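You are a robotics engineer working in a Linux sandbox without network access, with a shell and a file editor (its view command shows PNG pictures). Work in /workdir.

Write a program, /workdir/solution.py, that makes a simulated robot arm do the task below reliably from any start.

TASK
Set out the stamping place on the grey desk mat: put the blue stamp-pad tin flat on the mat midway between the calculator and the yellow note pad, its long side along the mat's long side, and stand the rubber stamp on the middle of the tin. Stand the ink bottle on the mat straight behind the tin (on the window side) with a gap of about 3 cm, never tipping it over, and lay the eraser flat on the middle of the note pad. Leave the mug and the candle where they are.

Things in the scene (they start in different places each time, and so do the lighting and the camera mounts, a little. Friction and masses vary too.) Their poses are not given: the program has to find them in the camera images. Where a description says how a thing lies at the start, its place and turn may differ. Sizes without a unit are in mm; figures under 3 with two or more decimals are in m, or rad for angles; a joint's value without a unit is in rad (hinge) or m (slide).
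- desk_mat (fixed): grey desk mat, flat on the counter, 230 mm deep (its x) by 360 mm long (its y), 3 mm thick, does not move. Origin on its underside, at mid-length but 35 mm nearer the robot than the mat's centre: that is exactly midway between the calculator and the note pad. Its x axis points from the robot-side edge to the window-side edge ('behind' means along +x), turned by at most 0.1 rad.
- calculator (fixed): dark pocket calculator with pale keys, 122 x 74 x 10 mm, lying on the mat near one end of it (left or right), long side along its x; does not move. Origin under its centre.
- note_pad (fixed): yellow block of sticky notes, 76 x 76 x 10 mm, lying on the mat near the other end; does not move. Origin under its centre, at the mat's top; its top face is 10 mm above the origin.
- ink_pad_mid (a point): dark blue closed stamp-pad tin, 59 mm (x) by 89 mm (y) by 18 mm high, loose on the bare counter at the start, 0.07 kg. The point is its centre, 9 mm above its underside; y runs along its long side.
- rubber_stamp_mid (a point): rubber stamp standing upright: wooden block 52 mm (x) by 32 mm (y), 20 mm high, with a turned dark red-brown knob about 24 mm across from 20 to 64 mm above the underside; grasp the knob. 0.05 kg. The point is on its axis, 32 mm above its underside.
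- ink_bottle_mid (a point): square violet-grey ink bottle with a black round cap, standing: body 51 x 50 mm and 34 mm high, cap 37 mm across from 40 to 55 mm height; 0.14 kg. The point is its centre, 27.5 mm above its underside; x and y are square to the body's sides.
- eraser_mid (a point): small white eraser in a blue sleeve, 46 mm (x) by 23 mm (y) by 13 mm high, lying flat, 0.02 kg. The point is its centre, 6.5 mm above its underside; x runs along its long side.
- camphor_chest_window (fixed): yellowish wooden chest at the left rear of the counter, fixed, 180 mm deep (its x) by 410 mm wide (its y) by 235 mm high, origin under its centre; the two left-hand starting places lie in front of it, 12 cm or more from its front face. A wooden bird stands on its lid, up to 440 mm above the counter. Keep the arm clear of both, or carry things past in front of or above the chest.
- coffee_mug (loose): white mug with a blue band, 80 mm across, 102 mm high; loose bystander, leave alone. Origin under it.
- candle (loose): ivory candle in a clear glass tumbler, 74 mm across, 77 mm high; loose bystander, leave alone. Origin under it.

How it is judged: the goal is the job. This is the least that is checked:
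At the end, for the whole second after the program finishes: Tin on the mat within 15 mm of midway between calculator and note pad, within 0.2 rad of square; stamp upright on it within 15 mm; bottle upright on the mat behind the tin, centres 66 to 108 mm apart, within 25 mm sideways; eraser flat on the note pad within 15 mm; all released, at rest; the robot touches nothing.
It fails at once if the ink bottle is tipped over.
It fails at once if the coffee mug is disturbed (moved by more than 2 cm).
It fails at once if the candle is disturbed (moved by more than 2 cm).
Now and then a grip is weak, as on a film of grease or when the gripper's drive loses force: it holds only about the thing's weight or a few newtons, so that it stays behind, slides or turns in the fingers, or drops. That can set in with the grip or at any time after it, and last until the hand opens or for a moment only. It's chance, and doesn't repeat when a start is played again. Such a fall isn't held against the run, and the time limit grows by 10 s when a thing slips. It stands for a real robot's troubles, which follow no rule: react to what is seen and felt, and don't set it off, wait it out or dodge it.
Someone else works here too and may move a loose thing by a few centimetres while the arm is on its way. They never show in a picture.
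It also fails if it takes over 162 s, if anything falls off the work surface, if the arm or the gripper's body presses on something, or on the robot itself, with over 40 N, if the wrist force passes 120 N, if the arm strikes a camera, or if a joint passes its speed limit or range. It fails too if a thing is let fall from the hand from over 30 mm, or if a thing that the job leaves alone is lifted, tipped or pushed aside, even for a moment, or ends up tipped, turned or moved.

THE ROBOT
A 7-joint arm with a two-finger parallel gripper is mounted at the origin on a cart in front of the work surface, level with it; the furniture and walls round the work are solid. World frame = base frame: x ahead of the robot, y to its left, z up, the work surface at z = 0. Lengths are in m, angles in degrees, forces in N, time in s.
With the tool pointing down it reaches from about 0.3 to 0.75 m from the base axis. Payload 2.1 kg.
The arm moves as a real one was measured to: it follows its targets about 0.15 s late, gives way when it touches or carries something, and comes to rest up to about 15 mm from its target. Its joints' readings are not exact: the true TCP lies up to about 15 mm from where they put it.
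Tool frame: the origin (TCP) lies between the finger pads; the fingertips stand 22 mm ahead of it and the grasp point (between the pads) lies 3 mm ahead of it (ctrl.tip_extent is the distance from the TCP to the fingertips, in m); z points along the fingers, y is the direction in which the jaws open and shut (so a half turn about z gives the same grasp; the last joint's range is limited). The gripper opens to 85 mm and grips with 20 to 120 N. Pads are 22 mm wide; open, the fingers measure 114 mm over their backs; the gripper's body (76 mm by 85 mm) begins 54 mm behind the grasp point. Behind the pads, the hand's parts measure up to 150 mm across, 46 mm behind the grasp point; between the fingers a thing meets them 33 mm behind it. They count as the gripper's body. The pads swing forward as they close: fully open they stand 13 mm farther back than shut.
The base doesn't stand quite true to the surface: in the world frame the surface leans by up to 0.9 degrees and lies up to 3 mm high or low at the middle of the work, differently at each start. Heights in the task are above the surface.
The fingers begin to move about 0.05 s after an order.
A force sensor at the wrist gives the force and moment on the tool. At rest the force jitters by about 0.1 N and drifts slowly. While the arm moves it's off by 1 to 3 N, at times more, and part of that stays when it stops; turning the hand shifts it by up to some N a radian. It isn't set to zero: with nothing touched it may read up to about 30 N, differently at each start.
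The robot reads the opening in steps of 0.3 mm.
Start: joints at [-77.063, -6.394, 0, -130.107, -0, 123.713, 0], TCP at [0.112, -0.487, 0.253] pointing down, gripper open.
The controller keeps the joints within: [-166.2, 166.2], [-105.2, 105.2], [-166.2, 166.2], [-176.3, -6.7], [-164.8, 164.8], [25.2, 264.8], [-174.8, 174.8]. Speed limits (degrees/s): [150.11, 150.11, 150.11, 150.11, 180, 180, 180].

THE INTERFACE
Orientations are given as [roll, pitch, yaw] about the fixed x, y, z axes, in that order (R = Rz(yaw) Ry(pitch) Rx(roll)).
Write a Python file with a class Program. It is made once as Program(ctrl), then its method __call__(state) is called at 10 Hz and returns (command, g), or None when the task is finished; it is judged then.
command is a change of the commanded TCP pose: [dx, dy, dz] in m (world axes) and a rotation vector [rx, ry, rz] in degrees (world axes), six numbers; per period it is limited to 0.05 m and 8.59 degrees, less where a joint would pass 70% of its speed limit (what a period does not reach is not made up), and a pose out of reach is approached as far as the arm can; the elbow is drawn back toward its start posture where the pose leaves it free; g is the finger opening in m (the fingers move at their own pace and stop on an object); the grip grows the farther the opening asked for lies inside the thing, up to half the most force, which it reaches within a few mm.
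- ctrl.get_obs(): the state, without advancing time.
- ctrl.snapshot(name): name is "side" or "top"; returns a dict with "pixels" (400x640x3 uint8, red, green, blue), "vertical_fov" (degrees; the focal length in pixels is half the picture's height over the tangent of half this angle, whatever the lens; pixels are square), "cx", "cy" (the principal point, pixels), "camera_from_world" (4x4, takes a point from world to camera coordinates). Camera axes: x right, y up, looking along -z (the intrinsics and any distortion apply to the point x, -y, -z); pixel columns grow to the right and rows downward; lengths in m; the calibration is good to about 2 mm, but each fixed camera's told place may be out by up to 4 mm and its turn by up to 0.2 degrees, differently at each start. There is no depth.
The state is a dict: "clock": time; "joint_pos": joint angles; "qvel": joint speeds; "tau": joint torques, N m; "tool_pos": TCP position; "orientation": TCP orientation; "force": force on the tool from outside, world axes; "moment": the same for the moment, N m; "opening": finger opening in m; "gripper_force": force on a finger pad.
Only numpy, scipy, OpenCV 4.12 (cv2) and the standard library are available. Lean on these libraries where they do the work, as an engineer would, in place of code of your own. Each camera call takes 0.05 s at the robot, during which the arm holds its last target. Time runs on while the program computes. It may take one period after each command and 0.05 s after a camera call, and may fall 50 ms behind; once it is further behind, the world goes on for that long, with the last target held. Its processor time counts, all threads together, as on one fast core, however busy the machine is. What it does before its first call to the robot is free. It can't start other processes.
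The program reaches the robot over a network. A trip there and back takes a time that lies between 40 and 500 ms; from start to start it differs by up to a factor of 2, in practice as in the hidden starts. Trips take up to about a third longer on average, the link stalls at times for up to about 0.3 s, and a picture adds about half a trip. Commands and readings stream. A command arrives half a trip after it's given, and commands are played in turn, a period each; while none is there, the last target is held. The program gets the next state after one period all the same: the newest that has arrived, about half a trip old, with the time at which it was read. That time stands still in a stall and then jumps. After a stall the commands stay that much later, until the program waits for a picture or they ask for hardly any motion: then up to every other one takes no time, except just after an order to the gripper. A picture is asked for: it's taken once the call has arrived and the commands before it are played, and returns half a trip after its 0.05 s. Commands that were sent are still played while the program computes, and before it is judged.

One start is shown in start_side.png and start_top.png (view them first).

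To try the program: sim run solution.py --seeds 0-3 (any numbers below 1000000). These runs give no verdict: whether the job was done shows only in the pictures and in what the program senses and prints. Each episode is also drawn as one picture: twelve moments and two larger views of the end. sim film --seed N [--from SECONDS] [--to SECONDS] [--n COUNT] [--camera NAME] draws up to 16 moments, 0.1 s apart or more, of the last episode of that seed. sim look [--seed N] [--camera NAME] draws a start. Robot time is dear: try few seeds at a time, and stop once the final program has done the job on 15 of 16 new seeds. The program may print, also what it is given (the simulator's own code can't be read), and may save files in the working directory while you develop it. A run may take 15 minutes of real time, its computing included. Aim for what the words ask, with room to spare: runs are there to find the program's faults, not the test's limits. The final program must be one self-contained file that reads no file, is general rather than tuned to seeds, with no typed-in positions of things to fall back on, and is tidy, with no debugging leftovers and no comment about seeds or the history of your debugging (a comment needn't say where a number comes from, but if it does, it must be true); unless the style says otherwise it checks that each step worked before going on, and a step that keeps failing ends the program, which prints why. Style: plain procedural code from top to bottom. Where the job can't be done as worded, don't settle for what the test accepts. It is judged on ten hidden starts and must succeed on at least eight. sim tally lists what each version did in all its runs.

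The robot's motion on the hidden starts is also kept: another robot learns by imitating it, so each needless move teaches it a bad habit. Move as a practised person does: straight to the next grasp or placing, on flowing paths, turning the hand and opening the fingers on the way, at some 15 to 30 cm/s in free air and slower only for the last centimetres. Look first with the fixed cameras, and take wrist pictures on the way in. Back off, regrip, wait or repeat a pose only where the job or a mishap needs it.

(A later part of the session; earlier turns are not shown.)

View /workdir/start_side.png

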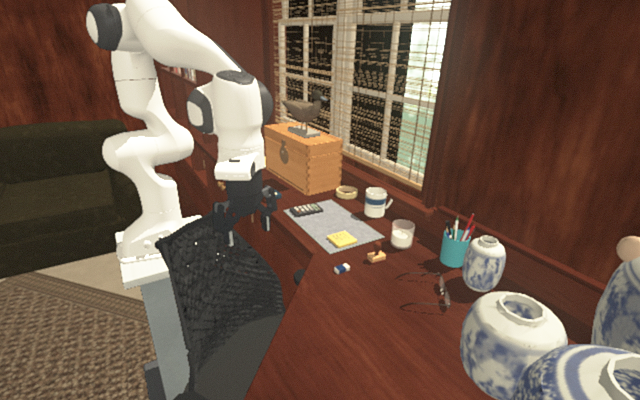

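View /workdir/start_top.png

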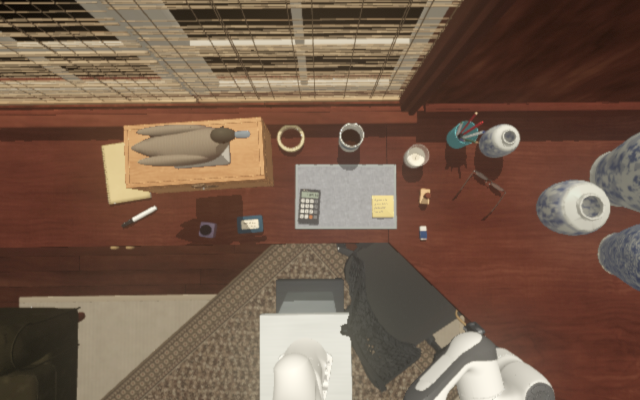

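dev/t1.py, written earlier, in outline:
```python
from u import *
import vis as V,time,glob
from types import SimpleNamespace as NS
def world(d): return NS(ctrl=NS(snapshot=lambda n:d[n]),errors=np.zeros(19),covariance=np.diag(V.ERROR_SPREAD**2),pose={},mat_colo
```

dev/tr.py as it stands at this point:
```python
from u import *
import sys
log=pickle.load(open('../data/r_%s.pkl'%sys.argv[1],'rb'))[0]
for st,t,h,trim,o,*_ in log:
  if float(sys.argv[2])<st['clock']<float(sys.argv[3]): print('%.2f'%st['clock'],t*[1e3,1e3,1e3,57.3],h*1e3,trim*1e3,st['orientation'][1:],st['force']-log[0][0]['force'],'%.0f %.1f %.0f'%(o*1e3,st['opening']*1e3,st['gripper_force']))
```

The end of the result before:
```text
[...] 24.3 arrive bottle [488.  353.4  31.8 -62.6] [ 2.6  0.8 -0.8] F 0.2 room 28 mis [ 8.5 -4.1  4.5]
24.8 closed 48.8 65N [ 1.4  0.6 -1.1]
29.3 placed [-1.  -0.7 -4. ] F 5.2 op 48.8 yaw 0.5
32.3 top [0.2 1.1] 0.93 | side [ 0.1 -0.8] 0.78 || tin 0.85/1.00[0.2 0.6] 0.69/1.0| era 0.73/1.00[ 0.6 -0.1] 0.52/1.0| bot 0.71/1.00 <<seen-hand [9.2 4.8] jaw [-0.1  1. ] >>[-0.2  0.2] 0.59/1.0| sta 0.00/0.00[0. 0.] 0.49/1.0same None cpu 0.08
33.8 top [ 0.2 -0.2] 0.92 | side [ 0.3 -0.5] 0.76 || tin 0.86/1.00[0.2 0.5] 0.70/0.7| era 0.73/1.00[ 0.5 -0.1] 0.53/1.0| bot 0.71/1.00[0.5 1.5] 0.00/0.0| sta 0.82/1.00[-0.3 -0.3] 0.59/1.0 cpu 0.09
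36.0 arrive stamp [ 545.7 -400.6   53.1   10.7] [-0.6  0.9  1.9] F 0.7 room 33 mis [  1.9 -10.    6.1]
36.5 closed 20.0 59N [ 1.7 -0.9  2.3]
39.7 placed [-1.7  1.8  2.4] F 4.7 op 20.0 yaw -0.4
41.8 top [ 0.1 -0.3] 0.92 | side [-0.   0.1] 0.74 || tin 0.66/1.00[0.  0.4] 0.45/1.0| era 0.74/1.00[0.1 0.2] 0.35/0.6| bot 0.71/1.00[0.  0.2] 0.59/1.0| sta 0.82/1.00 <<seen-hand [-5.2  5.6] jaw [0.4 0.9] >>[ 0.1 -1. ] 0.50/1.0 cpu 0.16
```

```bash
cd /workdir/dev; mkdir -p ../data/old; cp ../data/r_*.pkl ../data/old; cat > t7.py <<'E'
from t1 import *
np.set_printoptions(precision=1)
EP=[]
def dirs(log):
    s=np.zeros(7);out={};q=log[0][0]['joint_pos']
    for l in log:
        s=np.clip(s+(l[0]['joint_pos']-q)/.2,-1,1);q=l[0]['joint_pos'];out[l[0]['clock']]=s
    T=np.array(list(out));return lambda st:out[T[abs(T-st['clock']).argmin()]]
for f in sorted(glob.glob('../data/old/r_*'))+sorted(glob.glob('../data/p2_*')):
  D=pickle.load(open(f,'rb'));OB=[];ev=[]
  if len(D)==2: log=D[0];shots=[(n,s[n],s['st'],None,np.zeros(19)) for s in D[1][:10] for n in('top','side')]
  else: log,shots,ev,_=D
  dr=dirs(log)
  w=world({'top':shots[0][1]});V.find_fixed_things(w,V.take_picture(w,'top'))
  def DBG(k,n,fit,model,T,view):
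    m=V.WRIST_CAP if n=='top' else np.array([0,0,-.06])
    OB.append((n,st,view,m,V.project(w.errors,view,V.apply(T,m))+fit.shift,dr(st)))
  V.DBG=DBG
  for n,d,st,pose,err in shots[2:]:
    w.ctrl.snapshot=lambda n:d;w.errors=err[:19];V.sight_hand(w,V.take_picture(w,n),st)
  for n,st,p in ev: OB.append(('jaw',st,n,None,p,dr(st)))
  EP.append(OB)
NG=21
def r1(o,E,g):
    n,st,v,m,px,s=o;E=E.copy();E[:7]+=g[5:12]*st['tau']*1e-3/[10,30,10,20,1,2,1]+g[12:19]*s*1e-3
    T=V.true_tool(E,st)
    if n=='jaw': return np.array([(px[:2]-V.apply(T,np.array([0,0,.012]))[:2])@T[:2,1]/.001])
    if n=='side': return (V.project(E,v,V.apply(T,m+[0,0,g[3]*1e-3]))-px+g[4]*.1)/.3
    P=V.apply(T,m+[0,0,g[2]*1e-3])+fk(st['joint_pos'])[5][:3,:3]@[g[0],0,g[1]]*1e-3
    return (V.project(E,v,P)-px+g[4]*.1)/.3
N=19*len(EP);A=[];b=[];tag=[]
for e,OB in enumerate(EP):
  for o in OB:
    r=r1(o,np.zeros(19),np.zeros(NG));J=np.zeros((len(r),N+NG))
    for i in range(19): J[:,19*e+i]=(r1(o,np.eye(19)[i]*V.ERROR_SPREAD[:19],np.zeros(NG))-r)
    for i in range(NG): J[:,N+i]=r1(o,np.zeros(19),np.eye(NG)[i])-r
    A.append(J);b+=list(-r);tag+=[(e,o[0],o[1]['clock'])]*len(r)
A=np.vstack(A);b=np.array(b);K=np.array([t[1] for t in tag]);Ee=np.array([t[0] for t in tag])
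for name,use in [('none',[]),('geo',range(5)),('sag',range(5,12)),('back',range(12,19)),('geo+back',[*range(5),*range(12,19)]),('all',range(19))]:
    pr=np.r_[np.ones(N),np.ones(NG)*1e6];pr[[N+i for i in use]]=1/25
    x=np.linalg.solve(A.T@A+np.diag(pr),A.T@b);r=A@x-b
    print(name,round(r@r+x@(pr*x)),len(r),[round(r[K==k].std(),2) for k in('top','side','jaw')],x[N:N+5],x[N+5:N+12],x[N+12:N+19])
    if name in('none','all'):
      print(x[:N].reshape(-1,19)[:,:16])
      for e in range(4): print(r[(Ee==e)&(K=='top')]*.3,r[(Ee==e)&(K=='jaw')])
E
python3 t7.py; python3 tr.py 35840 12.8 15.3
```

```text
none 423 238 [np.float64(1.33), np.float64(0.8), np.float64(1.48)] [-0.  0.  0. -0.  0.] [ 0. -0.  0. -0.  0.  0.  0.] [-0.  0.  0. -0.  0. -0.  0.]
[[ 0.   1.6  1.   0.3  3.2 -0.7 -0.1  0.4  0.2 -1.2 -0.4  1.1  0.6  0.2  0.6  1.2]
 [-0.4  1.4  0.9 -1.   4.5  1.2  0.1 -0.5  0.7 -2.1  1.6  0.7  1.   0.1  1.1  0.6]
 [-0.3  0.9  1.2 -0.7  2.3 -0.   0.1  0.2 -0.7 -0.3 -0.1  0.5 -1.1 -0.6 -0.2  0.8]
 [-0.2  0.6  1.4 -0.8  2.9 -0.1 -0.  -0.4  1.  -1.6  1.3  0.1  0.7 -0.  -0.7  0.7]
 [-0.2  0.8  0.7 -0.4  1.2  0.4  0.   0.8  0.1 -0.5  0.   0.6 -0.1  0.2  1.6  0.9]
 [-0.4  1.5  0.7 -0.4  1.4  0.5  0.   0.8  0.4 -0.5  0.5 -0.1 -0.1 -0.1  1.7  0.7]
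 [-0.2  1.3  0.9 -0.9  1.5  1.1  0.  -0.3  1.  -1.   1.9  0.6 -0.1 -0.4  0.2  0.9]]
[-0.2  0.1 -0.2 -0.4 -0.5  0.2  0.5 -0.2  0.8  0.  -0.9  0.3] [-1.9 -1.7 -1.9  3.3]
[ 0.3 -0.1 -0.1 -0.  -0.3 -0.5  0.7 -0.9 -2.3  2.1  0.  -0.5  1.  -0.2  0.4 -0.1] [ 1.1 -0.9 -0.8 -0.7  1.6]
[-0.2  0.1 -0.1  0.   0.1 -0.   0.1 -0.  -0.3 -0.1  0.1 -0.1 -0.1  0.1 -0.2 -0. ] [-1.  -1.  -1.1 -1.8  2.4]
[ 0.4  0.2  0.2  0.2 -0.4 -0.1 -0.1 -0.6 -0.2  0.1 -0.2  0.2] [-0.4  0.1 -1.8 -0.2]
geo 323 238 [np.float64(1.28), np.float64(0.74), np.float64(1.33)] [ 0.7  4.6  6.5  2.2 -0.1] [ 0. -0. -0. -0.  0. -0.  0.] [-0.  0.  0. -0.  0. -0. -0.]
sag 384 238 [np.float64(1.25), np.float64(0.81), np.float64(1.44)] [-0.  0.  0. -0.  0.] [ 5.5 -0.2 -0.4 -3.9  8.3 -0.8  0.4] [-0.  0. -0. -0. -0. -0.  0.]
back 419 238 [np.float64(1.33), np.float64(0.77), np.float64(1.52)] [-0.  0.  0. -0.  0.] [ 0. -0.  0. -0.  0.  0.  0.] [-0.2  0.3  0.1 -0.2  0.6 -0.5  0.7]
geo+back 313 238 [np.float64(1.28), np.float64(0.7), np.float64(1.34)] [1.2 4.8 7.1 2.6 0.4] [ 0. -0. -0. -0.  0. -0.  0.] [-0.2  0.8  0.2 -0.   0.7 -1.  -0.5]
all 286 238 [np.float64(1.14), np.float64(0.72), np.float64(1.35)] [1.2 4.3 6.7 2.9 1.1] [10.6 -0.4 -0.6 -1.3  7.9 -1.8  0.1] [-0.6  0.6 -0.  -0.1 -2.3 -0.7 -0.5]
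[[ 0.9  0.8  1.   0.8  0.2 -0.8 -0.1  0.1  0.3 -0.1 -0.8  0.7  0.3  0.1  0.1  0.5]
 [ 0.2  0.5  0.9 -0.2  0.9  1.   0.  -0.8  0.9 -1.2  1.1  0.2  0.8  0.1  0.6  0.2]
 [ 0.7 -0.   1.  -0.2 -1.3 -0.4 -0.  -0.1 -0.6  0.7 -0.3  0.2 -1.3 -0.7 -0.5  0.1]
 [ 0.7 -0.   1.  -0.2  0.3 -0.3  0.  -0.7  1.1 -0.6  1.  -0.3  0.6 -0.  -1.   0.1]
 [ 0.5  0.1  1.2  0.2 -0.  -0.2  0.   0.5  0.2  0.3 -0.3 -0.1 -0.4  0.4  0.8  0. ]
 [ 0.3  0.7  1.2  0.1  0.2 -0.1  0.   0.5  0.5  0.3  0.2 -0.8 -0.5  0.   0.9 -0.2]
 [ 0.4  0.5  1.4 -0.3  0.2  0.5  0.  -0.7  1.1 -0.1  1.5 -0.1 -0.4 -0.3 -0.6 -0. ]]
[ 0.1 -0.1 -0.2 -0.2 -0.3 -0.   0.4 -0.1  0.6  0.1 -0.7  0.4] [-1.6 -1.7 -0.7  3.1]
[ 0.2 -0.1  0.   0.1 -0.5 -0.5  0.4 -0.8 -1.9  1.7  0.1 -0.1  1.1 -0.4  0.6  0. ] [ 1.4  0.6 -0.3 -1.   2. ]
[-0.2 -0.1 -0.1 -0.   0.1 -0.   0.3 -0.  -0.4 -0.1  0.1  0.2  0.2  0.   0.   0.1] [-1.  -0.9  0.5 -1.2  2.5]
[ 0.4  0.   0.3  0.  -0.3 -0.1 -0.1 -0.3 -0.2  0.2  0.   0.2] [ 0.   0.1 -0.4 -0.3]
12.88 [ 518.9 -141.2   59.9  -89. ] [ 509.4 -108.3  107.9] [-0.  -0.  -4.2] [ -0.9 -89.5] [ 0.2 -0.9 -0.2] 41 59.3 10
12.97 [ 518.9 -141.2   49.6  -89. ] [ 512.3 -126.7  102. ] [-0.  -0.  -3.4] [ -0.9 -89.2] [ 0.7 -0.3 -0.2] 41 59.3 10
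13.07 [ 518.9 -141.2   42.2  -89. ] [ 513.4 -138.4   92.3] [-0.  -0.  -2.7] [ -0.9 -88.9] [ 0.4 -2.1  0.6] 41 59.3 10
13.18 [ 518.9 -141.2   37.1  -89. ] [ 513.4 -143.    78.5] [ 1.2  0.5 -2.2] [ -0.9 -88.7] [ 0.7 -1.  -0.7] 41 59.3 10
13.28 [ 518.9 -141.2   33.4  -89. ] [ 512.2 -142.5   62.7] [ 2.5  0.8 -1.7] [ -0.9 -88.5] [-0.1 -1.7 -1.1] 41 59.3 10
13.38 [ 518.9 -141.2   31.   -89. ] [ 510.7 -140.9   48.6] [ 3.8  0.8 -1.4] [ -0.9 -88.4] [ 0.9 -0.7  0. ] 41 59.3 10
13.47 [ 518.9 -141.2   29.7  -89. ] [ 510.3 -140.7   39. ] [ 5.1  0.7 -1.1] [ -1.  -88.3] [ 0.4 -0.1 -1.4] 41 59.3 10
13.57 [ 518.9 -141.2   29.1  -89. ] [ 511.4 -141.1   34. ] [ 6.5  0.7 -0.9] [ -1.  -88.3] [-0.5 -0.3 -2. ] 41 59.3 10
13.68 [ 518.9 -141.2   29.1  -89. ] [ 513.5 -141.2   31.9] [ 7.7  0.7 -0.7] [ -0.9 -88.3] [-0.2 -0.3 -1. ] 41 59.3 10
13.78 [ 518.9 -141.2   29.1  -89. ] [ 515.7 -141.    30.9] [ 8.4  0.6 -0.7] [ -0.9 -88.3] [-0.2 -0.5 -0.2] 41 59.3 10
13.88 [ 518.9 -141.2   27.6  -89. ] [ 517.7 -140.9   30.1] [ 8.4  0.6 -0.7] [ -0.8 -88.3] [-0.3 -0.6 -0.9] 41 59.3 10
13.97 [ 518.9 -141.2   26.1  -89. ] [ 519.6 -141.    29.6] [ 8.4  0.6 -0.7] [ -0.7 -88.3] [-0.4  0.1 -1. ] 41 59.3 10
14.07 [ 518.9 -141.2   24.6  -89. ] [ 521.4 -141.    29.4] [ 8.4  0.6 -0.7] [ -0.7 -88.3] [-0.8  0.  -0.6] 41 59.3 10
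14.18 [ 518.9 -141.2   23.1  -89. ] [ 522.8 -140.9   29.4] [ 8.4  0.6 -0.7] [ -0.6 -88.3] [ 0.1 -0.2 -0.7] 41 59.3 10
14.28 [ 518.9 -141.2   21.6  -89. ] [ 523.4 -140.7   29. ] [ 8.4  0.6 -0.7] [ -0.5 -88.3] [-0.1  0.  -0.9] 41 59.3 10
14.38 [ 518.9 -141.2   20.1  -89. ] [ 523.7 -140.6   28.2] [ 8.4  0.6 -0.7] [ -0.4 -88.3] [-0.  -0.1 -0.7] 41 59.3 10
14.47 [ 518.9 -141.2   18.6  -89. ] [ 524.2 -140.6   27.1] [ 8.4  0.6 -0.7] [ -0.4 -88.3] [-0.1 -0.2 -0.7] 41 59.3 10
14.57 [ 518.9 -141.2   17.1  -89. ] [ 525.  -140.6   25.9] [ 8.4  0.6 -0.7] [ -0.4 -88.4] [-0.3 -0.3 -0.7] 41 59.3 10
14.68 [ 518.9 -141.2   15.6  -89. ] [ 525.7 -140.6   24.8] [ 8.4  0.6 -0.7] [ -0.3 -88.4] [-0.2 -0.4 -0.9] 41 59.3 10
14.77 [ 518.9 -141.2   14.1  -89. ] [ 526.3 -140.6   23.7] [ 8.4  0.6 -0.7] [ -0.3 -88.4] [-0.3 -0.1 -0.8] 41 59.3 10
14.88 [ 518.9 -141.2   12.6  -89. ] [ 526.6 -140.5   22.3] [ 8.4  0.6 -0.7] [ -0.2 -88.4] [-0.1 -0.2 -0.4] 41 59.3 10
14.97 [ 518.9 -141.2   11.1  -89. ] [ 526.7 -140.4   20.9] [ 8.4  0.6 -0.7] [ -0.2 -88.4] [-0.6 -0.   0.7] 41 59.3 10
15.07 [ 518.9 -141.2   11.1  -89. ] [ 526.9 -140.5   20.3] [ 8.4  0.6 -0.7] [ -0.2 -88.4] [-0.6 -0.6  0.9] 81 59.3 10
15.17 [ 518.9 -141.2   11.1  -89. ] [ 526.9 -140.5   19.5] [ 8.4  0.6 -0.7] [ -0.1 -88.4] [-0.1 -0.   1.4] 81 59.3 10
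15.28 [ 518.9 -141.2   11.1  -89. ] [ 526.9 -140.5   18.2] [ 8.4  0.6 -0.7] [ -0.1 -88.3] [-0.5 -0.2  1.1] 81 59.3 11
```

```bash
cd /workdir/dev; sed -e "s|g\[5:12\]\*st\['tau'\]\*1e-3/\[10,30,10,20,1,2,1\]|g[5:12]*2e-3|" -e "s|    r=r1(o,np.zeros(19),np.zeros(NG));|    if e==1 and 37<o[1]['clock']<39: continue\n&|" -e "s|('geo+back',\[\*range(5),\*range(12,19)\])|('all',range(12))|" -e "s|('none','all')|('all',)|" -e "s|,('all',range(19))||" t7.py > t8.py; python3 t8.py; python3 tr.py 35778 37 38.8; python3 -c "
from t1 import *
ims=[]
for id in (35778,27682):
 log,shots,ev,home=pickle.load(open('../data/r_%s.pkl'%id,'rb'))
 for n,d,st,pose,err in shots[2:14:2]:
  w=world({n:d});w.errors=shots[-1][4];print(st['clock'],st['qvel'].round(1),st['joint_pos'].round())
  ims.append(overlay(w,V.take_picture(w,n),[(0,V.drum(.033,0,0)+V.WRIST_CAP),(0,V.drum(.044,-.2,-.2))],V.true_tool(w.errors,st),half=30,S=7))
save('a.png',np.vstack([np.hstack(ims[i:i+4]) for i in (0,4,8)]))"
```

View /workdir/pics/a.png

```text
none 281 234 [np.float64(0.78), np.float64(0.79), np.float64(1.48)] [-0.  0.  0. -0.  0.] [-0.  0.  0. -0.  0.  0. -0.] [-0.  0.  0. -0. -0.  0.  0.]
geo 200 234 [np.float64(0.74), np.float64(0.74), np.float64(1.34)] [0.4 4.2 5.5 1.7 0.1] [ 0.  0.  0. -0.  0. -0. -0.] [-0.  0.  0. -0. -0. -0. -0.]
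sag 193 234 [np.float64(0.74), np.float64(0.74), np.float64(1.4)] [-0.  0.  0. -0. -0.] [-1.5  5.1  4.7 -1.2 11.1  2.1 -1.6] [-0.  0.  0. -0. -0. -0. -0.]
back 270 234 [np.float64(0.74), np.float64(0.75), np.float64(1.5)] [-0.  0.  0. -0.  0.] [-0.  0.  0. -0.  0.  0. -0.] [ 0.1  0.6  0.5 -0.1 -1.  -0.4  0.5]
all 172 234 [np.float64(0.7), np.float64(0.72), np.float64(1.31)] [-1.2  4.3  4.1  1.2 -0.7] [-1.2  3.9  6.   1.2  0.1 -3.4 -1.1] [ 0.  0.  0. -0. -0.  0. -0.]
[[ 0.4  0.4 -0.2  0.8  0.3 -0.9 -0.1  0.2  0.1 -0.1 -0.6  0.6  0.4 -0.1  0.2  0.9]
 [-0.5  0.4  0.3 -0.1 -0.1  1.1  0.  -0.9  0.7 -0.7  1.1  0.3  0.5 -0.3  0.5  0.1]
 [-0.  -0.4  0.1 -0.4 -1.  -0.5 -0.   0.1 -0.8  0.6 -0.4  0.2 -1.2 -0.8 -0.6  0.4]
 [ 0.2 -0.6  0.1 -0.3  0.  -0.4 -0.  -0.6  1.  -0.6  0.9 -0.2  0.6 -0.3 -1.2  0.3]
 [ 0.  -0.2  0.1  0.2  0.1 -0.2  0.   0.6  0.   0.2 -0.6 -0.1 -0.5  0.3  0.6  0.1]
 [-0.2  0.5  0.1  0.2  0.3 -0.1  0.   0.5  0.4  0.3 -0.  -0.7 -0.5 -0.1  0.6 -0.1]
 [-0.   0.3  0.3 -0.3  0.4  0.5  0.  -0.6  0.9 -0.2  1.3 -0.  -0.4 -0.4 -0.8  0.1]]
[ 0.  -0.  -0.2 -0.2 -0.5  0.1  0.6 -0.2  0.7  0.1 -0.7  0.3] [-1.5 -1.7 -0.4  3.3]
[ 0.5  0.2  0.   0.1 -0.4 -0.4 -0.  -0.2 -0.4 -0.1  0.3  0.3  0.1  0. ] [ 1.2  0.2 -0.1 -0.5  1.9]
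[-0.1 -0.1 -0.1  0.   0.1  0.   0.3 -0.  -0.3 -0.1  0.1  0.1  0.1  0.  -0.1  0. ] [-1.  -0.9  0.  -0.9  2.6]
[ 0.6  0.2  0.3  0.  -0.3 -0.1 -0.2 -0.4 -0.3  0.1 -0.   0.1] [-0.2  0.1 -0.6  0.3]
37.05 [384.1 196.6 124.   -7.7] [437.1 131.8 124.2] [-0.4 -0.  -0.9] [ 0.7 -6.7] [ 2.1 -0.1 -1.4] 52 51.9 0
37.15 [371.4 214.3 124.   -7.8] [421.2 153.2 124.2] [-0.3 -0.  -0.9] [ 0.6 -6.8] [ 2.1  0.1 -0.4] 52 51.9 0
37.25 [362.5 226.7 124.   -7.9] [405.4 174.5 124.2] [-0.2 -0.  -1. ] [ 0.4 -7. ] [ 0.3 -0.2  0.3] 52 51.9 0
37.27 [357.8 233.1 124.   -8. ] [402.8 178.  124.2] [-0.2 -0.  -1. ] [ 0.4 -7. ] [-0.2 -0.1 -0.1] 52 51.9 0
37.27 [355.9 235.9 124.   -8. ] [402.8 178.  124.2] [-0.2 -0.  -1.1] [ 0.4 -7. ] [-0.2 -0.1 -0.1] 52 51.9 0
37.55 [356.1 235.5 123.8  -8. ] [357.9 236.6 124. ] [-0.6 -0.2 -1.1] [-0.1 -7.4] [ 0.1  1.2 -0. ] 52 51.9 0
38.27 [357.6 233.5 123.2  -8. ] [358.1 236.4 124. ] [-1.1 -0.3 -1.1] [-0.1 -7.9] [ 1.1 -0.5 -0. ] 80 51.9 0
38.38 [361.8 227.7 121.9  -7.9] [358.1 236.4 124. ] [-1.6 -0.4 -1. ] [-0.1 -7.9] [ 1.3 -0.4  0.2] 80 51.9 0
38.48 [370.1 216.1 120.1  -7.7] [358.  235.8 123.7] [-2.1 -0.4 -1. ] [-0.1 -8. ] [ 1.1 -0.   0.2] 80 61.4 0
38.57 [382.4 199.  118.8  -7.4] [357.8 233.8 122.8] [-2.4 -0.  -0.8] [ 0.  -8.1] [ 1.   0.3 -0.2] 80 74.2 0
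38.67 [397.  178.6 118.2  -7.1] [359.1 228.8 121.6] [-1.9 -0.  -0.4] [ 0.1 -7.8] [ 0.1  0.5 -0.5] 80 80.0 0
38.77 [412.6 157.  118.   -6.7] [365.6 218.9 121.4] [-1.5 -0.  -0.3] [ 0.1 -7.4] [ 0.1  1.  -1. ] 80 80.0 0
3.6583 [ 1.9 -0.1 -3.   1.2 -0.  -1.  -2.8] [ -62.   33.   11. -105.   -8.  137.  -33.]
5.9083 [ 0.   0.1 -0.4 -0.9  0.2  1.1 -0.4] [ -68.   19.    5. -120.   -3.  139.  -48.]
15.95 [ 0.  -0.   0.1  0.4  0.  -0.6 -2.7] [ -41.   26.    5. -115.   -3.  141.  -32.]
25.8083 [ 3.4 -0.1 -5.1  1.3 -0.1 -1.5  0.1] [  34.   12.   14. -130.   -4.  141.   96.]
37.9083 [ 9.7 -0.   0.3 -0.5  0.   0.5  9.9] [  19.   -5.   14. -149.    1.  144.   40.]
41.05 [-1.3 -0.1  1.8  2.   0.1 -1.8 -0. ] [  -4.   28.   -5. -104.    2.  132.   -9.]
4.9083 [ 2.4 -0.  -3.6 -0.1 -0.  -0.  -0. ] [ -23.   -8.   33. -163.   11.  156.    5.]
14.6667 [-0.7 -0.   0.6  1.7  0.  -1.7 -0.2] [-30.  40.  -3. -86.   2. 127.  43.]
26.6833 [ 5.1 -0.  -5.4  2.5  0.  -1.6 -1.1] [  28.   27.   14. -107.  -10.  133.   54.]
28.3583 [ 2.4 -0.  -4.3 -0.8  1.8  1.6 -0. ] [  42.   21.   11. -114.   -7.  134.   65.]
39.45 [-2.8 -0.   2.9  2.1 -0.  -1.7  0. ] [-43.  32.  -7. -98.   4. 130. -41.]
47.6333 [-0.   0.   0.1 -1.7  0.   1.4 -0. ] [ -22.    4.   -5. -139.    1.  142.   68.]
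```

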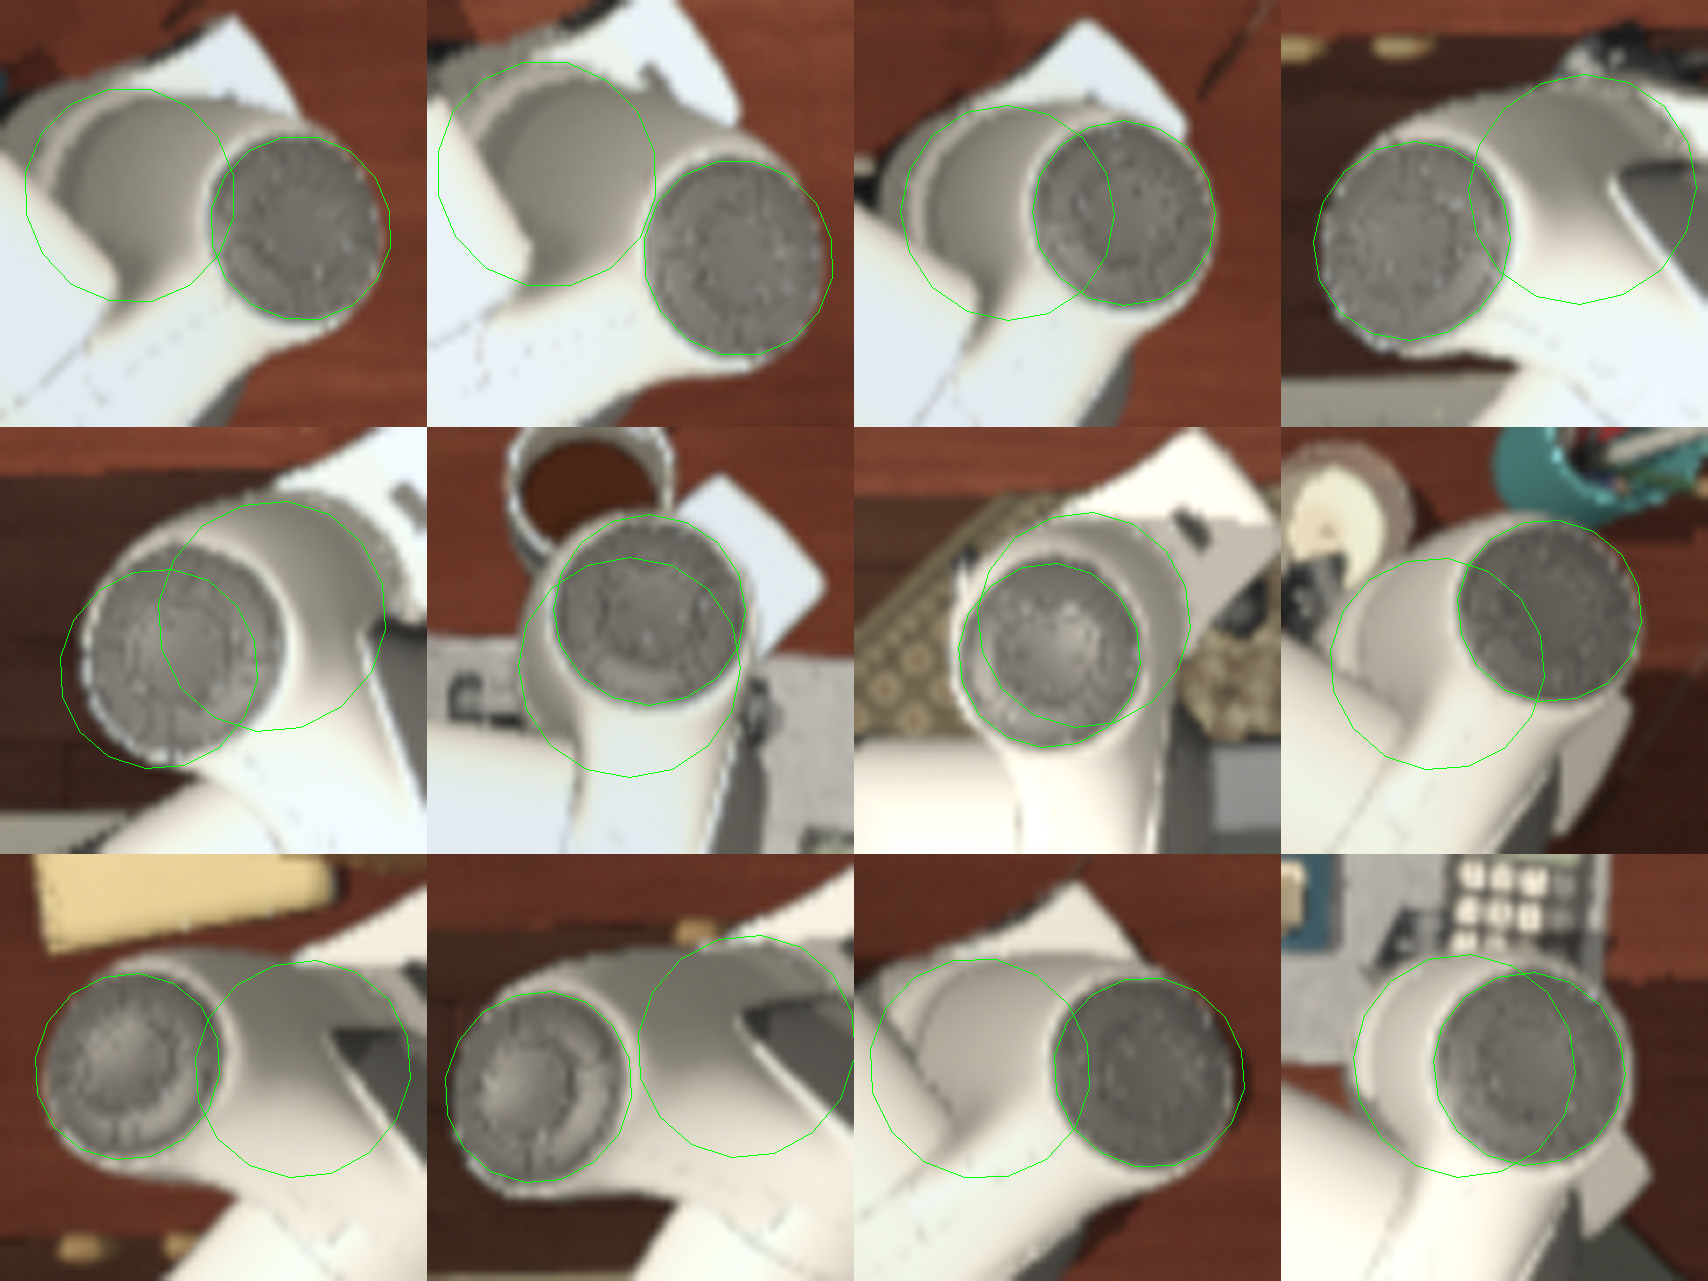

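```bash
cd /workdir/dev; sed -i "s|^for name,use in .*|for name,use in [('x',[2,*range(5,11)])]:|" t8.py; python3 t8.py; cat > dyn2.py <<'E'
from t1 import *
X=[];Y=[]
for f in sorted(glob.glob('../data/r_*.pkl')):
    log=pickle.load(open(f,'rb'))[0];t=np.array([l[0]['clock'] for l in log])
    for i in range(12,len(log)-1):
        if abs(np.diff(t[i-10:i+2])-.1).max()>.04: continue
        st=log[i][0]
        if abs(st['force'][2]-log[0][0]['force'][2])>2.5: continue
        e=sum(np.r_[log[k][5]-st['tool_pos'],Ro.from_matrix(log[k][6]@tool(st)[:3,:3].T).as_rotvec()]*g for k,g in((i-2,.8),(i-3,.2)))
        X.append(np.degrees(np.linalg.pinv(V.jacobian(np.radians(st['joint_pos'])))@e));Y.append(st['qvel'])
X=np.array(X);Y=np.array(Y);B=np.array([.12,.4,1,2,4,8,16,40]);B=np.r_[-B[::-1],B]
for j in (1,3,4,5,6):
    M=[(Y[:,j]>a)&(Y[:,j]<=b) for a,b in zip(B,B[1:])];M=[m for m in M if m.sum()>3]
    print(j+1);print(np.array([[Y[m,j].mean(),X[m,j].mean(),X[m,j].std(),m.sum()] for m in M]).T)
E
python3 dyn2.py
```

```text
x 184 234 [np.float64(0.71), np.float64(0.74), np.float64(1.38)] [-0.  0.  4.  0. -0.] [-1.4  4.2  4.7  0.2 10.9 -0.7 -0. ] [-0.  0.  0. -0. -0.  0. -0.]
2
[[-21.11 -12.42  -6.02  -2.99  -1.46  -0.72  -0.22  -0.     0.25   0.69   1.49   2.72   5.91  11.79  20.96]
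 [ -4.75  -3.37  -2.22  -2.14  -1.24  -1.5   -1.52  -0.02   0.56   0.71   0.83   0.92   1.35   2.24   4.  ]
 [  1.18   1.07   0.94   1.33   0.87   1.25   1.28   0.74   0.6    0.32   0.33   0.47   0.94   0.92   1.42]
 [166.   179.    75.    33.    23.    23.    16.   215.    60.    93.   109.   119.    76.   123.   128.  ]]
4
[[-25.39 -11.9   -5.81  -2.84  -1.45  -0.66  -0.25   0.     0.26   0.71   1.44   2.96   5.91  12.15  24.98]
 [ -6.04  -3.43  -2.17  -1.81  -1.8   -1.33  -0.73  -0.08   0.6    0.67   0.71   1.17   1.88   2.99   5.3 ]
 [  1.58   1.28   1.08   1.32   0.79   0.67   0.94   0.82   0.5    0.42   0.38   0.79   0.84   1.08   1.71]
 [150.   100.    68.    41.    37.    24.    17.   389.    78.   119.    81.    73.    37.    84.   119.  ]]
5
[[-27.89  -9.52  -5.41  -2.94  -1.49  -0.73  -0.24   0.     0.24   0.67   1.48   2.95   5.16   9.84]
 [ -7.05  -3.28  -1.77  -1.2   -0.69  -0.38  -0.51   0.01   0.48   0.63   1.05   1.4    2.07   2.76]
 [  1.56   1.21   0.84   0.63   0.61   0.57   0.59   0.7    0.67   0.45   0.7    0.72   0.75   0.6 ]
 [  5.    16.    57.    88.    70.    66.    30.   697.    38.    51.    75.   145.    69.    29.  ]]
6
[[-18.87 -11.52  -6.01  -3.21  -1.34  -0.61  -0.21  -0.     0.26   0.66   1.51   2.84   5.84  10.82  20.42]
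 [ -3.96  -3.55  -2.98  -2.17  -2.07  -1.73  -0.19   0.09   0.91   1.04   1.23   1.44   2.22   3.23   3.59]
 [  1.33   1.35   1.07   1.46   1.33   1.69   1.75   1.41   0.66   0.6    0.65   0.75   0.9    0.96   0.51]
 [ 46.   129.    99.    35.    25.    11.    25.   383.    69.   120.   136.   112.   129.    99.    20.  ]]
7
[[-28.03 -11.64  -5.74  -2.87  -1.65  -0.7   -0.25   0.     0.25   0.69   1.42   2.95   5.74  11.43  28.04]
 [ -6.21  -3.45  -2.15  -1.46  -1.15  -1.62  -1.44   0.26   1.12   1.57   1.79   1.59   2.25   3.13   4.91]
 [  2.07   1.73   0.98   0.63   0.5    1.43   0.72   1.13   0.83   0.48   0.67   0.9    0.69   1.04   1.31]
 [131.    45.    38.    39.    20.    22.    11.   635.    13.    22.    17.    27.    47.    69.   106.  ]]
```

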